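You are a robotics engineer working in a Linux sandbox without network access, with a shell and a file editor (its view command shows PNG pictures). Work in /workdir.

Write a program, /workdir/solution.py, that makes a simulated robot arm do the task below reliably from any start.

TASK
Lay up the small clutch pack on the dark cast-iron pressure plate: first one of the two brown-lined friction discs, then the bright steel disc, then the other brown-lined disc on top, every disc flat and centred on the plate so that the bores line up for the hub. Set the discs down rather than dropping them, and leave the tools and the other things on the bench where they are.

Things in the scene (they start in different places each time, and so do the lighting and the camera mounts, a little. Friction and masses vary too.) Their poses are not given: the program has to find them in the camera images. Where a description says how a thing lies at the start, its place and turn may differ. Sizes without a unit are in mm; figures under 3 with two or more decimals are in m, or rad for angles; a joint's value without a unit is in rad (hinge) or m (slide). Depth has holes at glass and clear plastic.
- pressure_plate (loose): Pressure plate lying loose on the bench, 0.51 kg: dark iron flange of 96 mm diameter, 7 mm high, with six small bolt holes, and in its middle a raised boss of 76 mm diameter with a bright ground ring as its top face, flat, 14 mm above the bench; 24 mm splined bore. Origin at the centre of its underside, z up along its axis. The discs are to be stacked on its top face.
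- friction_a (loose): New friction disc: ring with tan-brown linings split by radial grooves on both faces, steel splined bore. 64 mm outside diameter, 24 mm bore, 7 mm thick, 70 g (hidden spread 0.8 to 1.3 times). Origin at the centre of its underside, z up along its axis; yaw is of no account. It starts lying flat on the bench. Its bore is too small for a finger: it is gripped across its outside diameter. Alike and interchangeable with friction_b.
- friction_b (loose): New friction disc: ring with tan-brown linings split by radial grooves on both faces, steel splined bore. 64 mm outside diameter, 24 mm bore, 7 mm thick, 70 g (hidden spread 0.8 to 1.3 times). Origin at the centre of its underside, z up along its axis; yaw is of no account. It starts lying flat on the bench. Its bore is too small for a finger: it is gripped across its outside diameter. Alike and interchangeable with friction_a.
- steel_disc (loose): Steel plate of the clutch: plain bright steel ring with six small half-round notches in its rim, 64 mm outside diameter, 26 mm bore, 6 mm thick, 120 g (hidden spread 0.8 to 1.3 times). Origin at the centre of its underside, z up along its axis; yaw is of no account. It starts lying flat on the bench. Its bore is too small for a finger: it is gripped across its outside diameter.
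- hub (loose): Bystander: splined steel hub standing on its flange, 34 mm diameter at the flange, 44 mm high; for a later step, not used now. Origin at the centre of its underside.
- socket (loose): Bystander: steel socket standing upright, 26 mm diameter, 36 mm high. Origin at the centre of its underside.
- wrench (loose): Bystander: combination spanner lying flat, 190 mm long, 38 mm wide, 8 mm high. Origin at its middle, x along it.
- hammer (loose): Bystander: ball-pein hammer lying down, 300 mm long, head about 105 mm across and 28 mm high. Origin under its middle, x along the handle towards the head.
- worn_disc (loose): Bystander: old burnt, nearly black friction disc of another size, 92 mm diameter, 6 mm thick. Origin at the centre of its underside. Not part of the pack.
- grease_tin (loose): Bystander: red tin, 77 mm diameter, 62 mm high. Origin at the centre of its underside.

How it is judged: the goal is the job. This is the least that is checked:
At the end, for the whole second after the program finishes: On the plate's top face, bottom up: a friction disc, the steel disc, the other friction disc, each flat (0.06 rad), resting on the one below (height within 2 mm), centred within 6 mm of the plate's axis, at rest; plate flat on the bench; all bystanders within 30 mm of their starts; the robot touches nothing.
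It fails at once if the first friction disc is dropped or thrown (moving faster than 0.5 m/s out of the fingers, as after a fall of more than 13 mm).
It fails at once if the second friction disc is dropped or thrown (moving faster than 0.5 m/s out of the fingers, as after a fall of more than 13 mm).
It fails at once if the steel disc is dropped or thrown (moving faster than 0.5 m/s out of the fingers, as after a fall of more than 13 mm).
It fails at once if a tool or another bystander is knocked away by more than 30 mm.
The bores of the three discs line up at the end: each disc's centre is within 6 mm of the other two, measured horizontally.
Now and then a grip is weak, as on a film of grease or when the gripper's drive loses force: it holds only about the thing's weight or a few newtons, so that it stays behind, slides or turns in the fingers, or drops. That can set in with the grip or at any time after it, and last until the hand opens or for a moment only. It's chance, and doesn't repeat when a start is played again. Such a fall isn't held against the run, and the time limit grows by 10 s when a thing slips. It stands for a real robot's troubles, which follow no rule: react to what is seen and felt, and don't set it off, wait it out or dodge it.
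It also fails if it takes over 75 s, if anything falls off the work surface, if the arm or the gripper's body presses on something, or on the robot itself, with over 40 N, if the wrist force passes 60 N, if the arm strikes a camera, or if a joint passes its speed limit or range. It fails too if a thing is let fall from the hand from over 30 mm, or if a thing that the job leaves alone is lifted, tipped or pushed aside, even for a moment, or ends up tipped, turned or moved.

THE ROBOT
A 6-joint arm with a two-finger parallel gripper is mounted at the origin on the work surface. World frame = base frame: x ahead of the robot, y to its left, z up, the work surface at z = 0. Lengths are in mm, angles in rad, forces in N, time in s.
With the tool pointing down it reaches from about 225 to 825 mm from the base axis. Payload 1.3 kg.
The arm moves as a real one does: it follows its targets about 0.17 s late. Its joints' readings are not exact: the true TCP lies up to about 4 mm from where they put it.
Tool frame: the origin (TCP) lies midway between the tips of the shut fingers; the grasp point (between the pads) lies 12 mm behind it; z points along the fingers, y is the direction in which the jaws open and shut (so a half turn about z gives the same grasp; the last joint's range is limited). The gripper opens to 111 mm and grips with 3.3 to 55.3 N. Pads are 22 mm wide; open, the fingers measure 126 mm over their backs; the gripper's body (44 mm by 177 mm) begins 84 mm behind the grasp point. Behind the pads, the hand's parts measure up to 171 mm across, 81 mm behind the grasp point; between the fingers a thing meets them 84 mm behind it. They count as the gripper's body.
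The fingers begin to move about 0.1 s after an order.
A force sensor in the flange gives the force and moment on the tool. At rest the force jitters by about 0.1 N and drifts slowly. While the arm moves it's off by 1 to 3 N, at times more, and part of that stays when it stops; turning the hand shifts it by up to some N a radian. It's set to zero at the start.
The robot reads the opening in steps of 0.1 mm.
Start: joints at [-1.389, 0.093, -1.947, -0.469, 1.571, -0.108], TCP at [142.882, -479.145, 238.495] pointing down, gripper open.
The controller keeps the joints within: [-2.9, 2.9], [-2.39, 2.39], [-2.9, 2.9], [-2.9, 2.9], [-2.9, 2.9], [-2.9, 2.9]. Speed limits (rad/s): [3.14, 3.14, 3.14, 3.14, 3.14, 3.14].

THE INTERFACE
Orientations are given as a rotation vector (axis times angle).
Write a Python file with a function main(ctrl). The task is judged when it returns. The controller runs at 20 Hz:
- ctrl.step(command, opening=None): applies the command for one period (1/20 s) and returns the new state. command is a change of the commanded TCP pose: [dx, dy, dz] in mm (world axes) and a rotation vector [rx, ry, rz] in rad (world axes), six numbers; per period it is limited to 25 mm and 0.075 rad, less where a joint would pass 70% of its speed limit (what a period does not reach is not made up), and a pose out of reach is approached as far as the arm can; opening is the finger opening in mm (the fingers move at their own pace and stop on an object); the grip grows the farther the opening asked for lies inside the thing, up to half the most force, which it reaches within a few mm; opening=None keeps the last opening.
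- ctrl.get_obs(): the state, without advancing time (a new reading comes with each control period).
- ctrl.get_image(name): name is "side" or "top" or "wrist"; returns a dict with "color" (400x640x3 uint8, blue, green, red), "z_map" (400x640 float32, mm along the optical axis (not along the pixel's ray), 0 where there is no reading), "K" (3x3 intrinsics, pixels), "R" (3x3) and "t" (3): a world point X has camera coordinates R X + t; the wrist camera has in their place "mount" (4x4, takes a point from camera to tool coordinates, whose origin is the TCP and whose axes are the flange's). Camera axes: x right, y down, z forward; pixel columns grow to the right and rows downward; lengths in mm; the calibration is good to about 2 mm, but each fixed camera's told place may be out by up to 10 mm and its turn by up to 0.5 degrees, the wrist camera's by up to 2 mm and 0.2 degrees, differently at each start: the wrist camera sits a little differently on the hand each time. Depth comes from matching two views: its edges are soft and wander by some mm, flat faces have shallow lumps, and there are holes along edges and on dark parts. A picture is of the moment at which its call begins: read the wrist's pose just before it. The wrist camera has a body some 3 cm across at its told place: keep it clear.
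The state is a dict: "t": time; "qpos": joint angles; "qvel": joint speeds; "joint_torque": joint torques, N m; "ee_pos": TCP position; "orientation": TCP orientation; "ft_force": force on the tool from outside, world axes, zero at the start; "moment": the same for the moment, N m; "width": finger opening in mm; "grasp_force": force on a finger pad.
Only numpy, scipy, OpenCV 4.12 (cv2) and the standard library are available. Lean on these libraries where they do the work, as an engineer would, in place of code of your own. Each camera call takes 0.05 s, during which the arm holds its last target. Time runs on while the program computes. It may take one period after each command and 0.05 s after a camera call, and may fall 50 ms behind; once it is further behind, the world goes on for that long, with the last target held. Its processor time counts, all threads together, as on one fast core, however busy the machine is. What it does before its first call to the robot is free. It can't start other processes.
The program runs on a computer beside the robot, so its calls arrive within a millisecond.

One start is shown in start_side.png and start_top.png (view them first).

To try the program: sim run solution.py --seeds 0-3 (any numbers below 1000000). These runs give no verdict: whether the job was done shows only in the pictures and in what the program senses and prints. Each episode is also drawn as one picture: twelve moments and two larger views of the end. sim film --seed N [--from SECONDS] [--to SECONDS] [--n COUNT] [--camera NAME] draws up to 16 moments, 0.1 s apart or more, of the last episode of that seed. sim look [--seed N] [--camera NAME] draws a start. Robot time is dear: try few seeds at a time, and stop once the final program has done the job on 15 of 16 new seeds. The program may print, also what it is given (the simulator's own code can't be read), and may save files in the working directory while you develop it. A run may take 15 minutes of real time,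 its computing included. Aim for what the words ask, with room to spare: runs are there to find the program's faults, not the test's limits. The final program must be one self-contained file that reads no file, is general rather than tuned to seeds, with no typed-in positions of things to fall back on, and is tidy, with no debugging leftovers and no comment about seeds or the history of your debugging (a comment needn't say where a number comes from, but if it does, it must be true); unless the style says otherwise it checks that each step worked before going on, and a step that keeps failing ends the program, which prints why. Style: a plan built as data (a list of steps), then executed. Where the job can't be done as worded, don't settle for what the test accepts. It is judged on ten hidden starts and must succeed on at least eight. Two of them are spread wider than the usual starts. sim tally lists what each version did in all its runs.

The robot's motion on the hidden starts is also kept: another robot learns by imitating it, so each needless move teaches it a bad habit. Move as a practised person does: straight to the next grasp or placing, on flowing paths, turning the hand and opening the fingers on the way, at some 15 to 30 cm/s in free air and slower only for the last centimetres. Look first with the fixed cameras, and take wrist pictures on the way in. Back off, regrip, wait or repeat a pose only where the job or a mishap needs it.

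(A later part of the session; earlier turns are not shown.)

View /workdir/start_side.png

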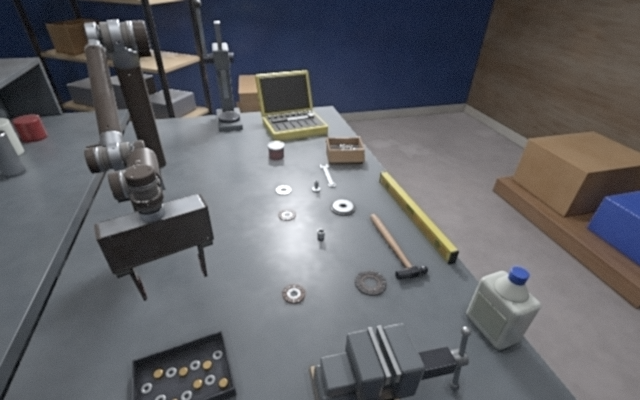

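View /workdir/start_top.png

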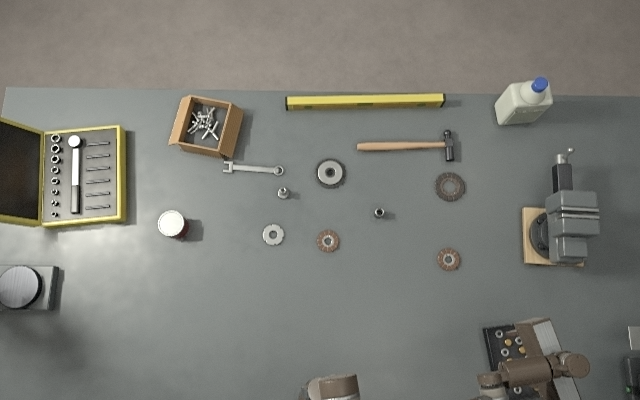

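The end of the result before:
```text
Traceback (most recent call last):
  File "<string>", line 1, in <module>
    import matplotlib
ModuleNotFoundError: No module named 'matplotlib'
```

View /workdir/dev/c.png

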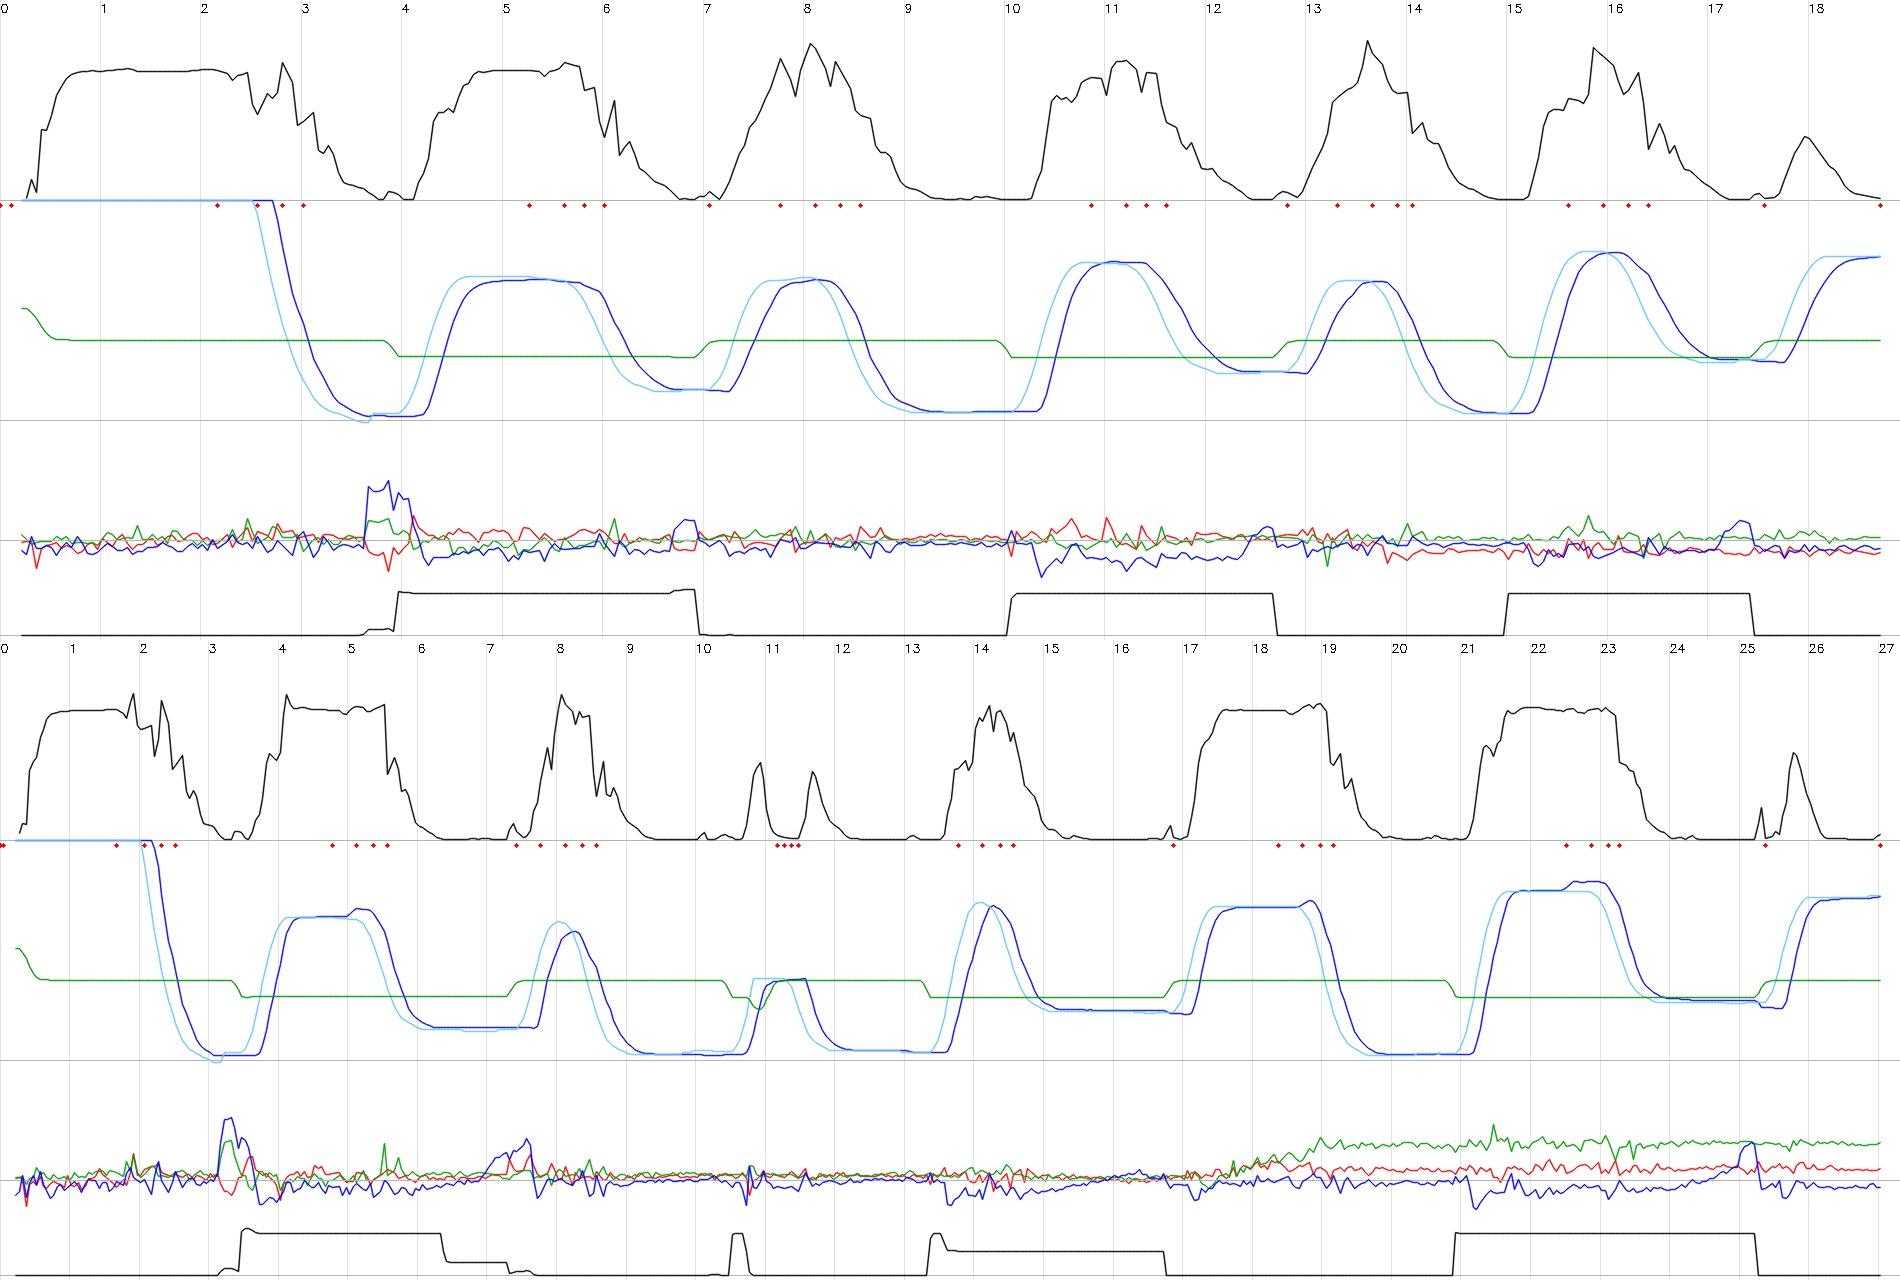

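```bash
cd /workdir; cat > dev/p.py <<'E'
import pickle,sys,numpy as np
np.set_printoptions(precision=1,suppress=True,linewidth=200,floatmode='fixed')
L,I=pickle.load(open(f'dev/run_{sys.argv[1]}.pkl','rb'))
for r in sys.argv[2:]:
    a,b,*n=map(float,r.split(':'));print()
    for p,op,o in [l for l in L if a<=l[2]['t']<=b][::int(n[0]) if n else 1]:
        print('%.2f'%o['t'],p,o['ee_pos'],'e',o['ee_pos']-p,'F',o['ft_force'],op,'%.1f %.1f'%(o['width'],o['grasp_force']),'%.4f'%np.linalg.norm(o['qvel']))
E
python dev/p.py 1 2.9:3.9 5.9:7.9 8.9:10.9:2 14.9:17.2:2 23.6:25.8:2; python dev/p.py 0 8.9:10.1:2 12:13:2
```

```text

2.92 [ 525.2 -414.1    1.5] [ 528.0 -411.1    6.0] e [2.7 3.0 4.5] F [ 0.1  0.7 -0.2] 80.0 80.0 0.0 0.1007
2.98 [ 525.2 -414.1    0.6] [ 527.5 -412.0    4.8] e [2.3 2.2 4.2] F [-0.1  0.7 -0.4] 80.0 80.0 0.0 0.0803
3.02 [ 525.2 -414.1   -0.3] [ 527.0 -412.6    3.5] e [1.7 1.6 3.8] F [0.8 0.3 0.1] 80.0 80.0 0.0 0.0701
3.08 [ 525.2 -414.1   -1.2] [ 526.5 -413.0    2.4] e [1.3 1.1 3.6] F [ 0.3  0.7 -0.2] 80.0 80.0 0.0 0.0629
3.12 [ 525.2 -414.1   -1.5] [ 526.8 -413.7    2.3] e [1.6 0.4 3.8] F [0.8 0.4 0.8] 80.0 80.0 0.0 0.3901
3.17 [ 525.2 -414.1   -1.5] [ 527.0 -414.1    2.2] e [1.7 0.1 3.7] F [-0.4  2.7  4.6] 80.0 80.0 2.1 0.0872
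3.23 [ 525.2 -414.1    3.7] [ 527.0 -414.1    2.1] e [ 1.7  0.1 -1.6] F [-1.4  4.7  7.6] 80.0 80.0 4.0 0.0335
3.27 [ 525.2 -414.1    3.7] [ 527.0 -414.1    2.1] e [ 1.7  0.1 -1.6] F [-1.5  4.8  7.5] 50.0 80.0 4.0 0.0212
3.33 [ 525.2 -414.1    3.7] [ 527.0 -414.1    2.2] e [ 1.8  0.1 -1.6] F [-1.9  5.0  7.8] 50.0 80.0 4.0 0.0094
3.38 [ 525.2 -414.1    3.7] [ 526.6 -414.8    2.1] e [ 1.4 -0.7 -1.6] F [-1.3  3.0  6.5] 50.0 76.6 3.7 0.0750
3.42 [ 525.2 -414.1    3.7] [ 526.1 -415.5    2.1] e [ 0.8 -1.3 -1.6] F [0.4 1.6 4.0] 50.0 70.2 2.1 0.0451
3.48 [ 525.2 -414.1    3.7] [ 525.5 -416.0    2.1] e [ 0.3 -1.9 -1.6] F [0.3 0.6 5.3] 50.0 63.2 29.1 0.0413
3.52 [ 525.2 -414.1    5.5] [ 525.4 -416.0    2.1] e [ 0.2 -1.9 -3.4] F [1.8 0.6 4.9] 50.0 63.0 30.7 0.0301
3.58 [ 525.2 -414.1    9.0] [ 525.4 -416.0    2.1] e [ 0.2 -1.9 -6.9] F [ 2.8 -0.9  4.1] 50.0 63.0 30.7 0.0389
3.62 [ 525.2 -414.1   14.3] [ 524.9 -415.4    2.1] e [ -0.4  -1.3 -12.2] F [ 3.0 -1.3  1.7] 50.0 63.1 29.4 0.3416
3.67 [ 525.2 -414.1   21.3] [ 523.7 -413.9    2.2] e [ -1.5   0.3 -19.1] F [ 1.3 -0.3 -0.4] 50.0 63.1 28.0 0.3206
3.73 [ 525.3 -414.0   30.1] [ 521.9 -412.3    3.0] e [ -3.4   1.7 -27.1] F [ 1.0  1.1 -3.1] 50.0 63.1 27.6 0.3246
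3.77 [ 526.0 -412.3   39.4] [ 521.1 -412.1    7.1] e [ -4.9   0.2 -32.3] F [ 0.6  1.0 -3.1] 50.0 63.1 27.7 0.3118
3.83 [ 527.5 -408.7   47.4] [ 521.1 -412.6   14.8] e [ -6.3  -3.9 -32.6] F [ 0.8  0.3 -2.6] 50.0 63.1 27.6 0.4158
3.88 [ 529.7 -403.2   54.2] [ 521.0 -412.6   23.5] e [ -8.7  -9.4 -30.8] F [ 0.3  1.0 -2.2] 50.0 63.1 27.6 0.4455

5.92 [676.6 -36.3  17.6] [675.8 -37.4  22.9] e [-0.8 -1.1  5.3] F [-0.1  1.1 -1.9] 50.0 63.1 27.7 0.1495
5.97 [676.6 -36.3  16.7] [676.3 -37.5  21.3] e [-0.2 -1.2  4.6] F [-0.3  0.6 -1.1] 50.0 63.1 27.7 0.1075
6.03 [676.6 -36.3  15.8] [676.6 -37.5  20.0] e [ 0.1 -1.2  4.1] F [ 0.3  0.5 -1.3] 50.0 63.1 27.6 0.0833
6.08 [676.6 -36.3  15.3] [676.7 -37.4  18.7] e [ 0.2 -1.1  3.4] F [ 0.5  0.4 -0.6] 50.0 63.1 27.7 0.0683
6.12 [676.6 -36.3  15.3] [676.9 -37.3  17.7] e [ 0.4 -1.0  2.5] F [ 0.6  0.8 -1.2] 50.0 63.1 27.7 0.0583
6.17 [676.6 -36.3  15.3] [677.0 -37.2  17.0] e [ 0.5 -0.9  1.7] F [ 0.0  0.6 -1.1] 50.0 63.1 27.6 0.0368
6.22 [676.6 -36.3  15.3] [677.1 -37.1  16.5] e [ 0.5 -0.8  1.2] F [ 0.4  1.0 -1.0] 50.0 63.1 27.6 0.0239
6.28 [676.6 -36.3  15.3] [677.2 -37.0  16.3] e [ 0.6 -0.7  1.0] F [ 0.1  0.7 -0.7] 50.0 63.1 27.7 0.0188
6.33 [676.6 -36.3  15.3] [677.3 -37.0  16.2] e [ 0.7 -0.7  1.0] F [ 0.2  0.7 -1.0] 50.0 63.1 27.7 0.0113
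6.38 [676.6 -36.3  15.3] [677.3 -36.9  16.2] e [ 0.8 -0.6  0.9] F [-0.1  0.9 -0.7] 50.0 63.3 15.7 0.0065
6.42 [676.6 -36.3  15.3] [677.4 -36.8  16.2] e [ 0.8 -0.5  0.9] F [ 0.4  0.9 -0.5] 50.0 63.6 8.9 0.0053
6.47 [676.6 -36.3  15.3] [677.4 -36.8  16.2] e [ 0.9 -0.5  0.9] F [ 0.4  0.8 -0.5] 50.0 63.6 8.3 0.0047
6.53 [676.6 -36.3  15.3] [677.4 -36.8  16.2] e [ 0.9 -0.5  0.9] F [ 0.4  0.3 -0.6] 50.0 63.6 8.2 0.0026
6.58 [676.6 -36.3  15.3] [677.4 -36.7  16.2] e [ 0.9 -0.4  0.9] F [-0.2  0.8 -0.2] 50.0 63.6 8.2 0.0031
6.62 [676.6 -36.3  15.3] [677.5 -36.7  16.2] e [ 0.9 -0.4  0.9] F [ 0.3  1.1 -0.2] 50.0 63.6 8.2 0.0019
6.67 [675.7 -35.9  14.3] [677.5 -36.7  16.2] e [ 1.8 -0.8  1.9] F [ 0.3  0.5 -0.5] 50.0 63.6 8.2 0.0053
6.72 [675.7 -35.9  14.3] [677.5 -36.7  16.2] e [ 1.9 -0.8  1.9] F [0.2 0.4 0.1] 50.0 63.6 8.1 0.0236
6.78 [675.7 -35.9  14.3] [677.7 -36.8  16.2] e [ 2.0 -0.9  1.9] F [ 0.2  0.7 -0.3] 50.0 63.6 8.1 0.0269
6.83 [675.7 -35.9  14.3] [677.8 -36.8  16.2] e [ 2.1 -0.9  1.9] F [ 0.1  0.8 -0.2] 50.0 63.6 8.2 0.0165
6.88 [675.7 -35.9  14.3] [677.8 -36.8  16.2] e [ 2.2 -0.9  1.9] F [ 0.4  0.9 -0.2] 50.0 63.6 8.3 0.0243
6.92 [675.7 -35.9  14.3] [677.7 -36.8  16.2] e [ 2.1 -0.9  1.9] F [0.5 0.9 0.3] 50.0 63.6 8.3 0.0199
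6.97 [675.7 -35.9  14.3] [677.6 -36.8  16.2] e [ 2.0 -0.9  1.9] F [0.2 0.8 1.0] 50.0 63.6 8.3 0.0319
7.03 [675.7 -35.9  14.3] [677.5 -36.9  16.2] e [ 1.9 -1.0  1.9] F [0.4 0.8 1.6] 50.0 63.6 8.3 0.0126
7.08 [675.7 -35.9  14.3] [677.4 -36.9  16.2] e [ 1.8 -1.0  1.9] F [0.6 0.7 2.2] 50.0 63.6 8.3 0.0098
7.12 [675.7 -35.9  14.3] [677.4 -36.8  16.2] e [ 1.7 -0.9  1.8] F [0.7 0.6 2.8] 50.0 63.6 8.3 0.0078
7.17 [675.7 -35.9  15.3] [677.3 -36.8  16.2] e [ 1.6 -0.9  0.9] F [0.7 0.6 2.8] 50.0 63.6 8.3 0.0103
7.22 [675.7 -35.9  15.3] [677.3 -36.7  16.2] e [ 1.6 -0.8  0.9] F [0.7 0.2 3.2] 80.0 63.6 8.3 0.0116
7.28 [675.7 -35.9  15.3] [677.2 -36.7  16.2] e [ 1.6 -0.8  0.9] F [0.7 0.1 3.4] 80.0 63.6 8.3 0.0105
7.33 [675.7 -35.9  15.3] [677.7 -35.7  16.3] e [2.0 0.2 1.1] F [2.6 0.1 2.6] 80.0 67.1 1.2 0.1303
7.38 [675.7 -35.9  15.3] [677.8 -34.1  16.4] e [2.2 1.8 1.2] F [1.4 0.7 3.7] 80.0 73.5 2.0 0.0996
7.42 [675.7 -35.9  15.3] [677.9 -33.3  16.5] e [2.2 2.6 1.2] F [1.1 0.7 3.6] 80.0 77.7 2.1 0.0329
7.53 [675.7 -35.9  20.6] [677.6 -33.7  16.4] e [ 1.9  2.2 -4.2] F [1.2 1.2 4.3] 80.0 79.7 2.5 0.1142
7.58 [675.6 -35.8  25.8] [677.3 -33.9  16.3] e [ 1.7  1.9 -9.5] F [2.4 1.2 5.2] 80.0 79.9 2.8 0.0549
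7.62 [675.0 -35.4  32.8] [676.4 -34.2  16.1] e [  1.4   1.2 -16.7] F [3.1 1.2 4.3] 80.0 79.9 2.5 0.1706
7.67 [672.8 -33.7  41.0] [673.6 -34.3  15.9] e [  0.7  -0.5 -25.1] F [1.8 0.2 0.1] 80.0 80.0 0.4 0.2998
7.72 [669.0 -30.8  48.4] [669.9 -34.8  16.6] e [  0.9  -4.0 -31.8] F [ 0.7  0.4 -2.3] 80.0 80.0 0.0 0.3141
7.78 [663.5 -26.5  54.8] [668.3 -35.5  22.2] e [  4.9  -9.0 -32.6] F [ 0.5  0.3 -1.8] 80.0 80.0 0.0 0.3711
7.88 [646.5 -13.5  64.4] [666.8 -36.0  40.6] e [ 20.4 -22.6 -23.7] F [0.8 0.8 0.0] 80.0 80.0 0.0 0.3551

8.93 [549.9  69.6   5.0] [549.8  69.6  12.5] e [-0.2  0.0  7.5] F [-0.1  0.7 -0.8] 80.0 80.0 0.0 0.2062
9.03 [549.9  69.6   3.2] [549.9  69.7   8.3] e [0.0 0.0 5.2] F [ 0.6  0.3 -0.7] 80.0 80.0 0.0 0.1201
9.12 [549.9  69.6   2.7] [550.0  69.7   5.5] e [0.0 0.0 2.7] F [ 0.1  0.7 -0.1] 80.0 80.0 0.0 0.0817
9.22 [549.9  69.6   2.7] [549.9  69.7   3.8] e [-0.0  0.0  1.0] F [ 0.9  0.8 -0.1] 80.0 80.0 0.0 0.0376
9.32 [549.9  69.6   2.7] [549.9  69.6   3.2] e [0.0 0.0 0.4] F [ 0.3  0.9 -0.1] 80.0 80.0 0.0 0.0187
9.43 [549.9  69.6   2.7] [549.9  69.6   2.9] e [ 0.0 -0.0  0.2] F [ 0.2  1.0 -0.3] 80.0 80.0 0.0 0.0068
9.53 [549.9  69.6   2.7] [550.0  69.6   2.9] e [ 0.1 -0.0  0.1] F [ 0.3  0.5 -0.3] 80.0 80.0 0.0 0.0057
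9.62 [549.9  69.6   2.7] [550.0  69.6   2.8] e [ 0.1 -0.0  0.1] F [0.5 0.7 0.0] 80.0 80.0 0.0 0.0046
9.72 [549.9  69.6   2.7] [550.0  69.6   2.8] e [ 0.1 -0.0  0.0] F [ 0.7  0.5 -0.2] 80.0 80.0 0.0 0.0051
9.82 [550.8  69.2   3.6] [550.0  69.6   2.8] e [-0.8  0.4 -0.9] F [ 0.3  0.7 -0.2] 80.0 80.0 0.0 0.0045
9.93 [550.8  69.2   3.6] [550.0  69.6   2.8] e [-0.8  0.4 -0.9] F [0.3 0.8 0.0] 80.0 80.0 0.0 0.0027
10.03 [551.6  68.8   4.5] [550.0  69.6   2.8] e [-1.6  0.8 -1.8] F [ 0.3  0.7 -0.2] 80.0 80.0 0.0 0.0041
10.12 [551.6  68.8   4.5] [549.0  69.6   2.1] e [-2.6  0.7 -2.4] F [0.6 0.8 0.1] 80.0 80.0 0.0 0.0332
10.22 [551.6  68.8   4.5] [548.9  69.6   2.0] e [-2.7  0.7 -2.5] F [0.8 0.5 0.4] 80.0 80.0 0.5 0.0205
10.32 [551.6  68.8   4.4] [549.1  69.5   2.1] e [-2.5  0.7 -2.3] F [0.7 0.5 0.0] 50.0 80.0 0.0 0.0320
10.43 [551.6  68.8   4.4] [550.0  69.6   2.6] e [-1.6  0.7 -1.8] F [ 0.7  0.8 -0.1] 50.0 76.6 0.0 0.0166
10.53 [551.6  68.8   4.4] [550.5  69.5   2.9] e [-1.1  0.7 -1.5] F [ 0.6  0.7 -1.0] 50.0 63.0 26.8 0.0186
10.62 [551.6  68.8   9.7] [550.5  69.5   2.9] e [-1.1  0.7 -6.9] F [ 0.4  0.7 -0.3] 50.0 62.8 27.7 0.0254
10.72 [551.6  68.8  22.0] [549.0  69.4   3.6] e [ -2.6   0.6 -18.4] F [ 0.2  0.4 -3.1] 50.0 63.0 15.5 0.2127
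10.82 [552.0  68.5  40.7] [550.3  69.6  13.4] e [ -1.7   1.1 -27.3] F [-0.0  1.6 -1.0] 50.0 53.6 0.0 0.4421

14.93 [665.6 -37.5  26.8] [662.8 -39.2  31.4] e [-2.8 -1.7  4.5] F [ 0.2  0.3 -1.7] 50.0 62.9 16.0 0.1573
15.03 [665.6 -37.5  25.0] [664.3 -39.3  28.4] e [-1.3 -1.9  3.4] F [ 0.6 -0.1 -1.5] 50.0 62.9 16.0 0.0901
15.12 [665.6 -37.5  24.3] [665.1 -39.4  26.5] e [-0.5 -2.0  2.2] F [ 0.2  0.2 -1.0] 50.0 62.9 16.0 0.0564
15.22 [665.6 -37.5  24.3] [665.2 -39.4  25.1] e [-0.4 -2.0  0.7] F [ 0.3  0.5 -1.2] 50.0 63.0 16.0 0.0269
15.32 [665.6 -37.5  24.3] [665.6 -39.2  25.0] e [ 0.0 -1.8  0.7] F [ 0.5  0.5 -0.8] 50.0 63.0 16.0 0.0317
15.43 [665.6 -37.5  24.3] [665.9 -38.8  25.0] e [ 0.3 -1.3  0.7] F [ 0.7  0.2 -0.6] 50.0 63.0 16.0 0.0121
15.53 [665.6 -37.5  24.3] [666.0 -38.2  25.0] e [ 0.4 -0.7  0.7] F [ 0.3  0.4 -0.6] 50.0 63.0 16.0 0.0094
15.62 [665.6 -37.5  24.3] [666.1 -37.9  25.0] e [ 0.5 -0.4  0.7] F [ 0.4  0.2 -0.7] 50.0 63.0 16.0 0.0047
15.72 [665.6 -37.5  24.3] [666.1 -37.8  25.0] e [ 0.5 -0.3  0.7] F [ 0.3 -0.0 -0.2] 50.0 63.0 16.0 0.0042
15.82 [665.6 -37.5  24.3] [666.1 -37.7  25.0] e [ 0.5 -0.3  0.6] F [ 0.1  0.5 -0.2] 50.0 63.0 16.0 0.0056
15.93 [665.6 -37.5  24.3] [666.2 -37.7  25.0] e [ 0.6 -0.2  0.6] F [-0.1  0.4 -0.1] 50.0 63.0 16.0 0.0032
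16.02 [665.6 -37.5  24.3] [666.2 -37.7  25.0] e [ 0.6 -0.2  0.6] F [-0.1  0.3  0.5] 50.0 63.0 16.0 0.0036
16.12 [665.6 -37.5  24.3] [666.2 -37.6  25.0] e [ 0.6 -0.2  0.6] F [-0.2  0.3  0.5] 50.0 63.0 16.0 0.0034
16.23 [665.6 -37.5  24.3] [666.2 -37.6  25.0] e [ 0.6 -0.2  0.6] F [-0.4  0.3  0.8] 50.0 63.0 16.0 0.0033
16.32 [665.0 -37.3  23.7] [666.2 -37.6  25.0] e [ 1.3 -0.3  1.2] F [0.0 0.2 0.9] 50.0 63.0 16.0 0.0042
16.43 [665.0 -37.3  23.7] [666.3 -37.6  24.9] e [ 1.3 -0.3  1.2] F [-0.0 -0.1  0.6] 50.0 63.0 16.0 0.0023
16.52 [664.3 -37.2  23.2] [666.4 -37.5  24.9] e [ 2.1 -0.3  1.7] F [-0.2  0.3  0.2] 50.0 63.0 16.0 0.0238
16.62 [664.3 -37.2  23.7] [666.6 -37.4  24.9] e [ 2.3 -0.2  1.2] F [-0.1  0.5  0.2] 50.0 63.0 16.0 0.0107
16.73 [664.3 -37.2  23.7] [666.5 -37.4  24.8] e [ 2.2 -0.2  1.2] F [0.2 0.6 0.8] 80.0 63.0 16.0 0.0136
16.82 [664.3 -37.2  23.7] [664.9 -37.1  23.3] e [ 0.6  0.1 -0.4] F [ 0.1  0.6 -1.1] 80.0 72.8 0.0 0.0323
16.98 [664.3 -37.2  29.0] [664.6 -37.1  23.1] e [ 0.2  0.1 -5.9] F [ 0.5  0.4 -0.5] 80.0 79.7 0.0 0.0116
17.07 [663.9 -36.3  41.2] [664.0 -37.0  22.9] e [  0.1  -0.7 -18.3] F [ 1.2  0.2 -0.6] 80.0 80.0 0.0 0.1378
17.18 [661.0 -29.0  56.7] [661.0 -36.3  27.0] e [  0.0  -7.3 -29.7] F [ 1.0  0.8 -2.6] 80.0 80.0 0.0 0.3288

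23.62 [664.9 -36.9  32.0] [664.3 -36.4  38.5] e [-0.5  0.5  6.6] F [ 1.3  3.9 -1.3] 50.0 63.0 27.6 0.1799
23.73 [664.9 -36.9  30.2] [665.5 -36.5  35.0] e [0.6 0.4 4.9] F [ 0.8  4.3 -1.5] 50.0 63.0 27.6 0.0934
23.82 [664.9 -36.9  29.0] [666.0 -36.5  32.8] e [1.2 0.4 3.8] F [ 2.1  4.0 -1.1] 50.0 63.0 27.6 0.0693
23.93 [664.9 -36.9  29.0] [666.3 -36.4  31.3] e [1.5 0.5 2.3] F [ 1.3  4.4 -1.2] 50.0 63.0 27.6 0.0312
24.02 [664.9 -36.9  29.0] [666.5 -36.5  30.7] e [1.7 0.4 1.8] F [ 1.5  4.8 -1.2] 50.0 63.0 27.6 0.0174
24.12 [664.9 -36.9  29.0] [666.6 -36.9  30.5] e [1.7 0.0 1.6] F [ 1.3  4.2 -0.9] 50.0 63.0 27.6 0.0093
24.23 [664.9 -36.9  29.0] [666.6 -37.1  30.5] e [ 1.7 -0.3  1.5] F [ 1.2  4.8 -0.9] 50.0 63.0 27.6 0.0057
24.32 [664.9 -36.9  29.0] [666.0 -37.2  30.0] e [ 1.2 -0.3  1.0] F [1.4 5.0 0.0] 50.0 63.0 27.6 0.0242
24.43 [664.9 -36.9  29.0] [665.8 -37.2  30.0] e [ 1.0 -0.3  1.0] F [ 1.5  4.6 -0.4] 50.0 63.0 27.7 0.0161
24.52 [664.9 -36.9  29.0] [665.8 -37.2  30.0] e [ 0.9 -0.3  1.0] F [ 1.7  4.7 -0.1] 50.0 63.0 27.6 0.0055
24.62 [664.9 -36.9  29.0] [665.7 -37.2  30.0] e [ 0.8 -0.3  1.0] F [1.3 5.0 0.2] 50.0 63.0 27.6 0.0066
24.73 [664.9 -36.9  29.0] [665.7 -37.2  30.0] e [ 0.8 -0.3  1.0] F [1.7 4.8 0.9] 50.0 63.0 27.7 0.0035
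24.82 [664.3 -36.6  28.1] [665.6 -37.2  30.0] e [ 1.3 -0.6  1.8] F [1.7 4.7 0.9] 50.0 63.0 27.6 0.0046
24.93 [664.3 -36.6  28.1] [665.5 -37.2  29.9] e [ 1.2 -0.6  1.8] F [1.6 4.7 1.6] 50.0 63.0 27.6 0.0222
25.02 [664.3 -36.6  28.1] [665.5 -37.2  29.9] e [ 1.2 -0.6  1.8] F [1.5 4.8 3.3] 50.0 63.0 27.7 0.0167
25.12 [664.3 -36.6  28.9] [665.5 -37.2  29.9] e [ 1.2 -0.6  1.0] F [0.7 4.8 4.3] 50.0 63.0 27.7 0.0095
25.23 [664.3 -36.6  28.9] [665.5 -37.2  29.9] e [ 1.2 -0.6  1.0] F [1.0 4.6 4.5] 80.0 63.0 27.7 0.0062
25.32 [664.3 -36.6  28.9] [662.8 -35.4  26.2] e [-1.5  1.2 -2.7] F [ 1.5  4.4 -1.2] 80.0 72.8 0.0 0.0449
25.48 [664.3 -36.6  34.2] [662.8 -36.0  26.3] e [-1.5  0.6 -7.9] F [ 1.6  4.6 -0.4] 80.0 79.7 0.0 0.0450
25.57 [664.3 -36.6  46.5] [661.6 -36.2  25.8] e [ -2.7   0.4 -20.7] F [ 2.1  4.5 -0.0] 80.0 80.0 0.0 0.1391
25.68 [664.3 -36.6  60.4] [658.4 -36.0  29.5] e [ -5.9   0.5 -30.9] F [ 1.7  4.2 -2.3] 80.0 80.0 0.0 0.3142
25.77 [664.3 -36.6  70.8] [660.7 -36.3  45.1] e [ -3.6   0.3 -25.6] F [ 0.9  5.0 -0.9] 80.0 80.0 0.0 0.3859

8.92 [669.3  74.1   6.3] [667.0  72.8  10.9] e [-2.3 -1.3  4.6] F [ 0.1 -0.0 -0.7] 80.0 80.0 0.0 0.1539
9.02 [669.3  74.1   4.5] [668.5  72.9   8.1] e [-0.8 -1.2  3.6] F [ 0.2 -0.0 -0.4] 80.0 80.0 0.0 0.0894
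9.12 [669.3  74.1   3.9] [669.1  72.9   6.1] e [-0.2 -1.2  2.1] F [ 0.2 -0.3 -0.7] 80.0 80.0 0.0 0.0534
9.22 [669.3  74.1   3.9] [669.1  73.1   4.6] e [-0.2 -1.1  0.7] F [ 0.3 -0.3 -0.5] 80.0 80.0 0.0 0.0255
9.32 [669.3  74.1   3.9] [669.2  73.0   4.2] e [-0.0 -1.1  0.2] F [ 0.4 -0.0 -0.6] 80.0 80.0 0.0 0.0086
9.42 [669.3  74.1   3.9] [669.2  73.1   4.0] e [-0.0 -1.0  0.0] F [ 0.5  0.1 -0.6] 80.0 80.0 0.0 0.0061
9.52 [669.3  74.1   3.9] [669.3  73.0   3.9] e [-0.0 -1.1 -0.0] F [ 0.4 -0.1 -0.6] 80.0 80.0 0.0 0.0038
9.62 [669.3  74.1   3.9] [669.2  73.1   3.9] e [-0.0 -1.0 -0.1] F [ 0.5 -0.0 -0.5] 80.0 80.0 0.0 0.0054
9.72 [669.3  74.1   3.9] [669.5  73.1   4.1] e [ 0.3 -1.0  0.1] F [ 0.2 -0.2 -0.7] 80.0 80.0 0.0 0.0118
9.82 [669.3  74.1   3.9] [669.6  73.6   4.2] e [ 0.3 -0.6  0.2] F [ 0.6 -0.0 -0.8] 80.0 80.0 0.0 0.0102
9.92 [669.3  74.1   3.9] [669.6  73.9   4.2] e [ 0.3 -0.2  0.3] F [ 0.4 -0.1 -0.5] 50.0 80.0 0.0 0.0052
10.02 [669.3  74.1   3.9] [669.6  74.1   4.2] e [ 0.3 -0.0  0.2] F [ 0.0 -0.3 -0.4] 50.0 70.2 0.0 0.0037

12.02 [421.1 140.9  25.2] [425.6 146.0  35.3] e [ 4.5  5.1 10.1] F [ 0.6 -0.4 -2.6] 50.0 62.6 27.6 0.2441
12.12 [421.1 140.9  23.4] [423.4 145.0  30.3] e [2.3 4.2 6.8] F [ 0.8  0.1 -2.1] 50.0 62.6 27.6 0.1645
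12.22 [421.1 140.9  23.3] [422.1 144.5  26.8] e [1.0 3.7 3.5] F [ 0.3  0.3 -2.1] 50.0 62.6 27.6 0.1063
12.32 [421.1 140.9  23.3] [421.5 143.2  24.9] e [0.4 2.4 1.6] F [ 0.6  0.5 -2.4] 50.0 62.6 27.6 0.0529
12.42 [421.1 140.9  23.3] [421.7 142.6  24.4] e [0.6 1.7 1.1] F [-0.2  0.5 -0.6] 50.0 62.6 27.6 0.0394
12.52 [421.1 140.9  23.3] [421.8 142.6  24.4] e [0.7 1.7 1.1] F [0.2 0.4 0.7] 50.0 62.6 27.6 0.0249
12.62 [421.1 140.9  24.4] [421.8 142.5  24.4] e [ 0.8  1.7 -0.0] F [0.2 0.3 1.7] 80.0 62.6 27.6 0.0140
12.72 [421.1 140.9  24.4] [421.8 142.0  24.1] e [ 0.7  1.1 -0.2] F [ 0.5  0.4 -0.9] 80.0 66.1 0.0 0.0669
12.82 [421.1 140.9  24.4] [421.8 140.4  23.9] e [ 0.7 -0.5 -0.4] F [ 0.6  0.3 -1.0] 80.0 77.3 0.0 0.0459
12.97 [421.2 142.0  34.9] [420.8 139.9  23.3] e [ -0.4  -2.1 -11.6] F [ 1.3 -0.0 -0.1] 80.0 79.9 0.0 0.1660
```

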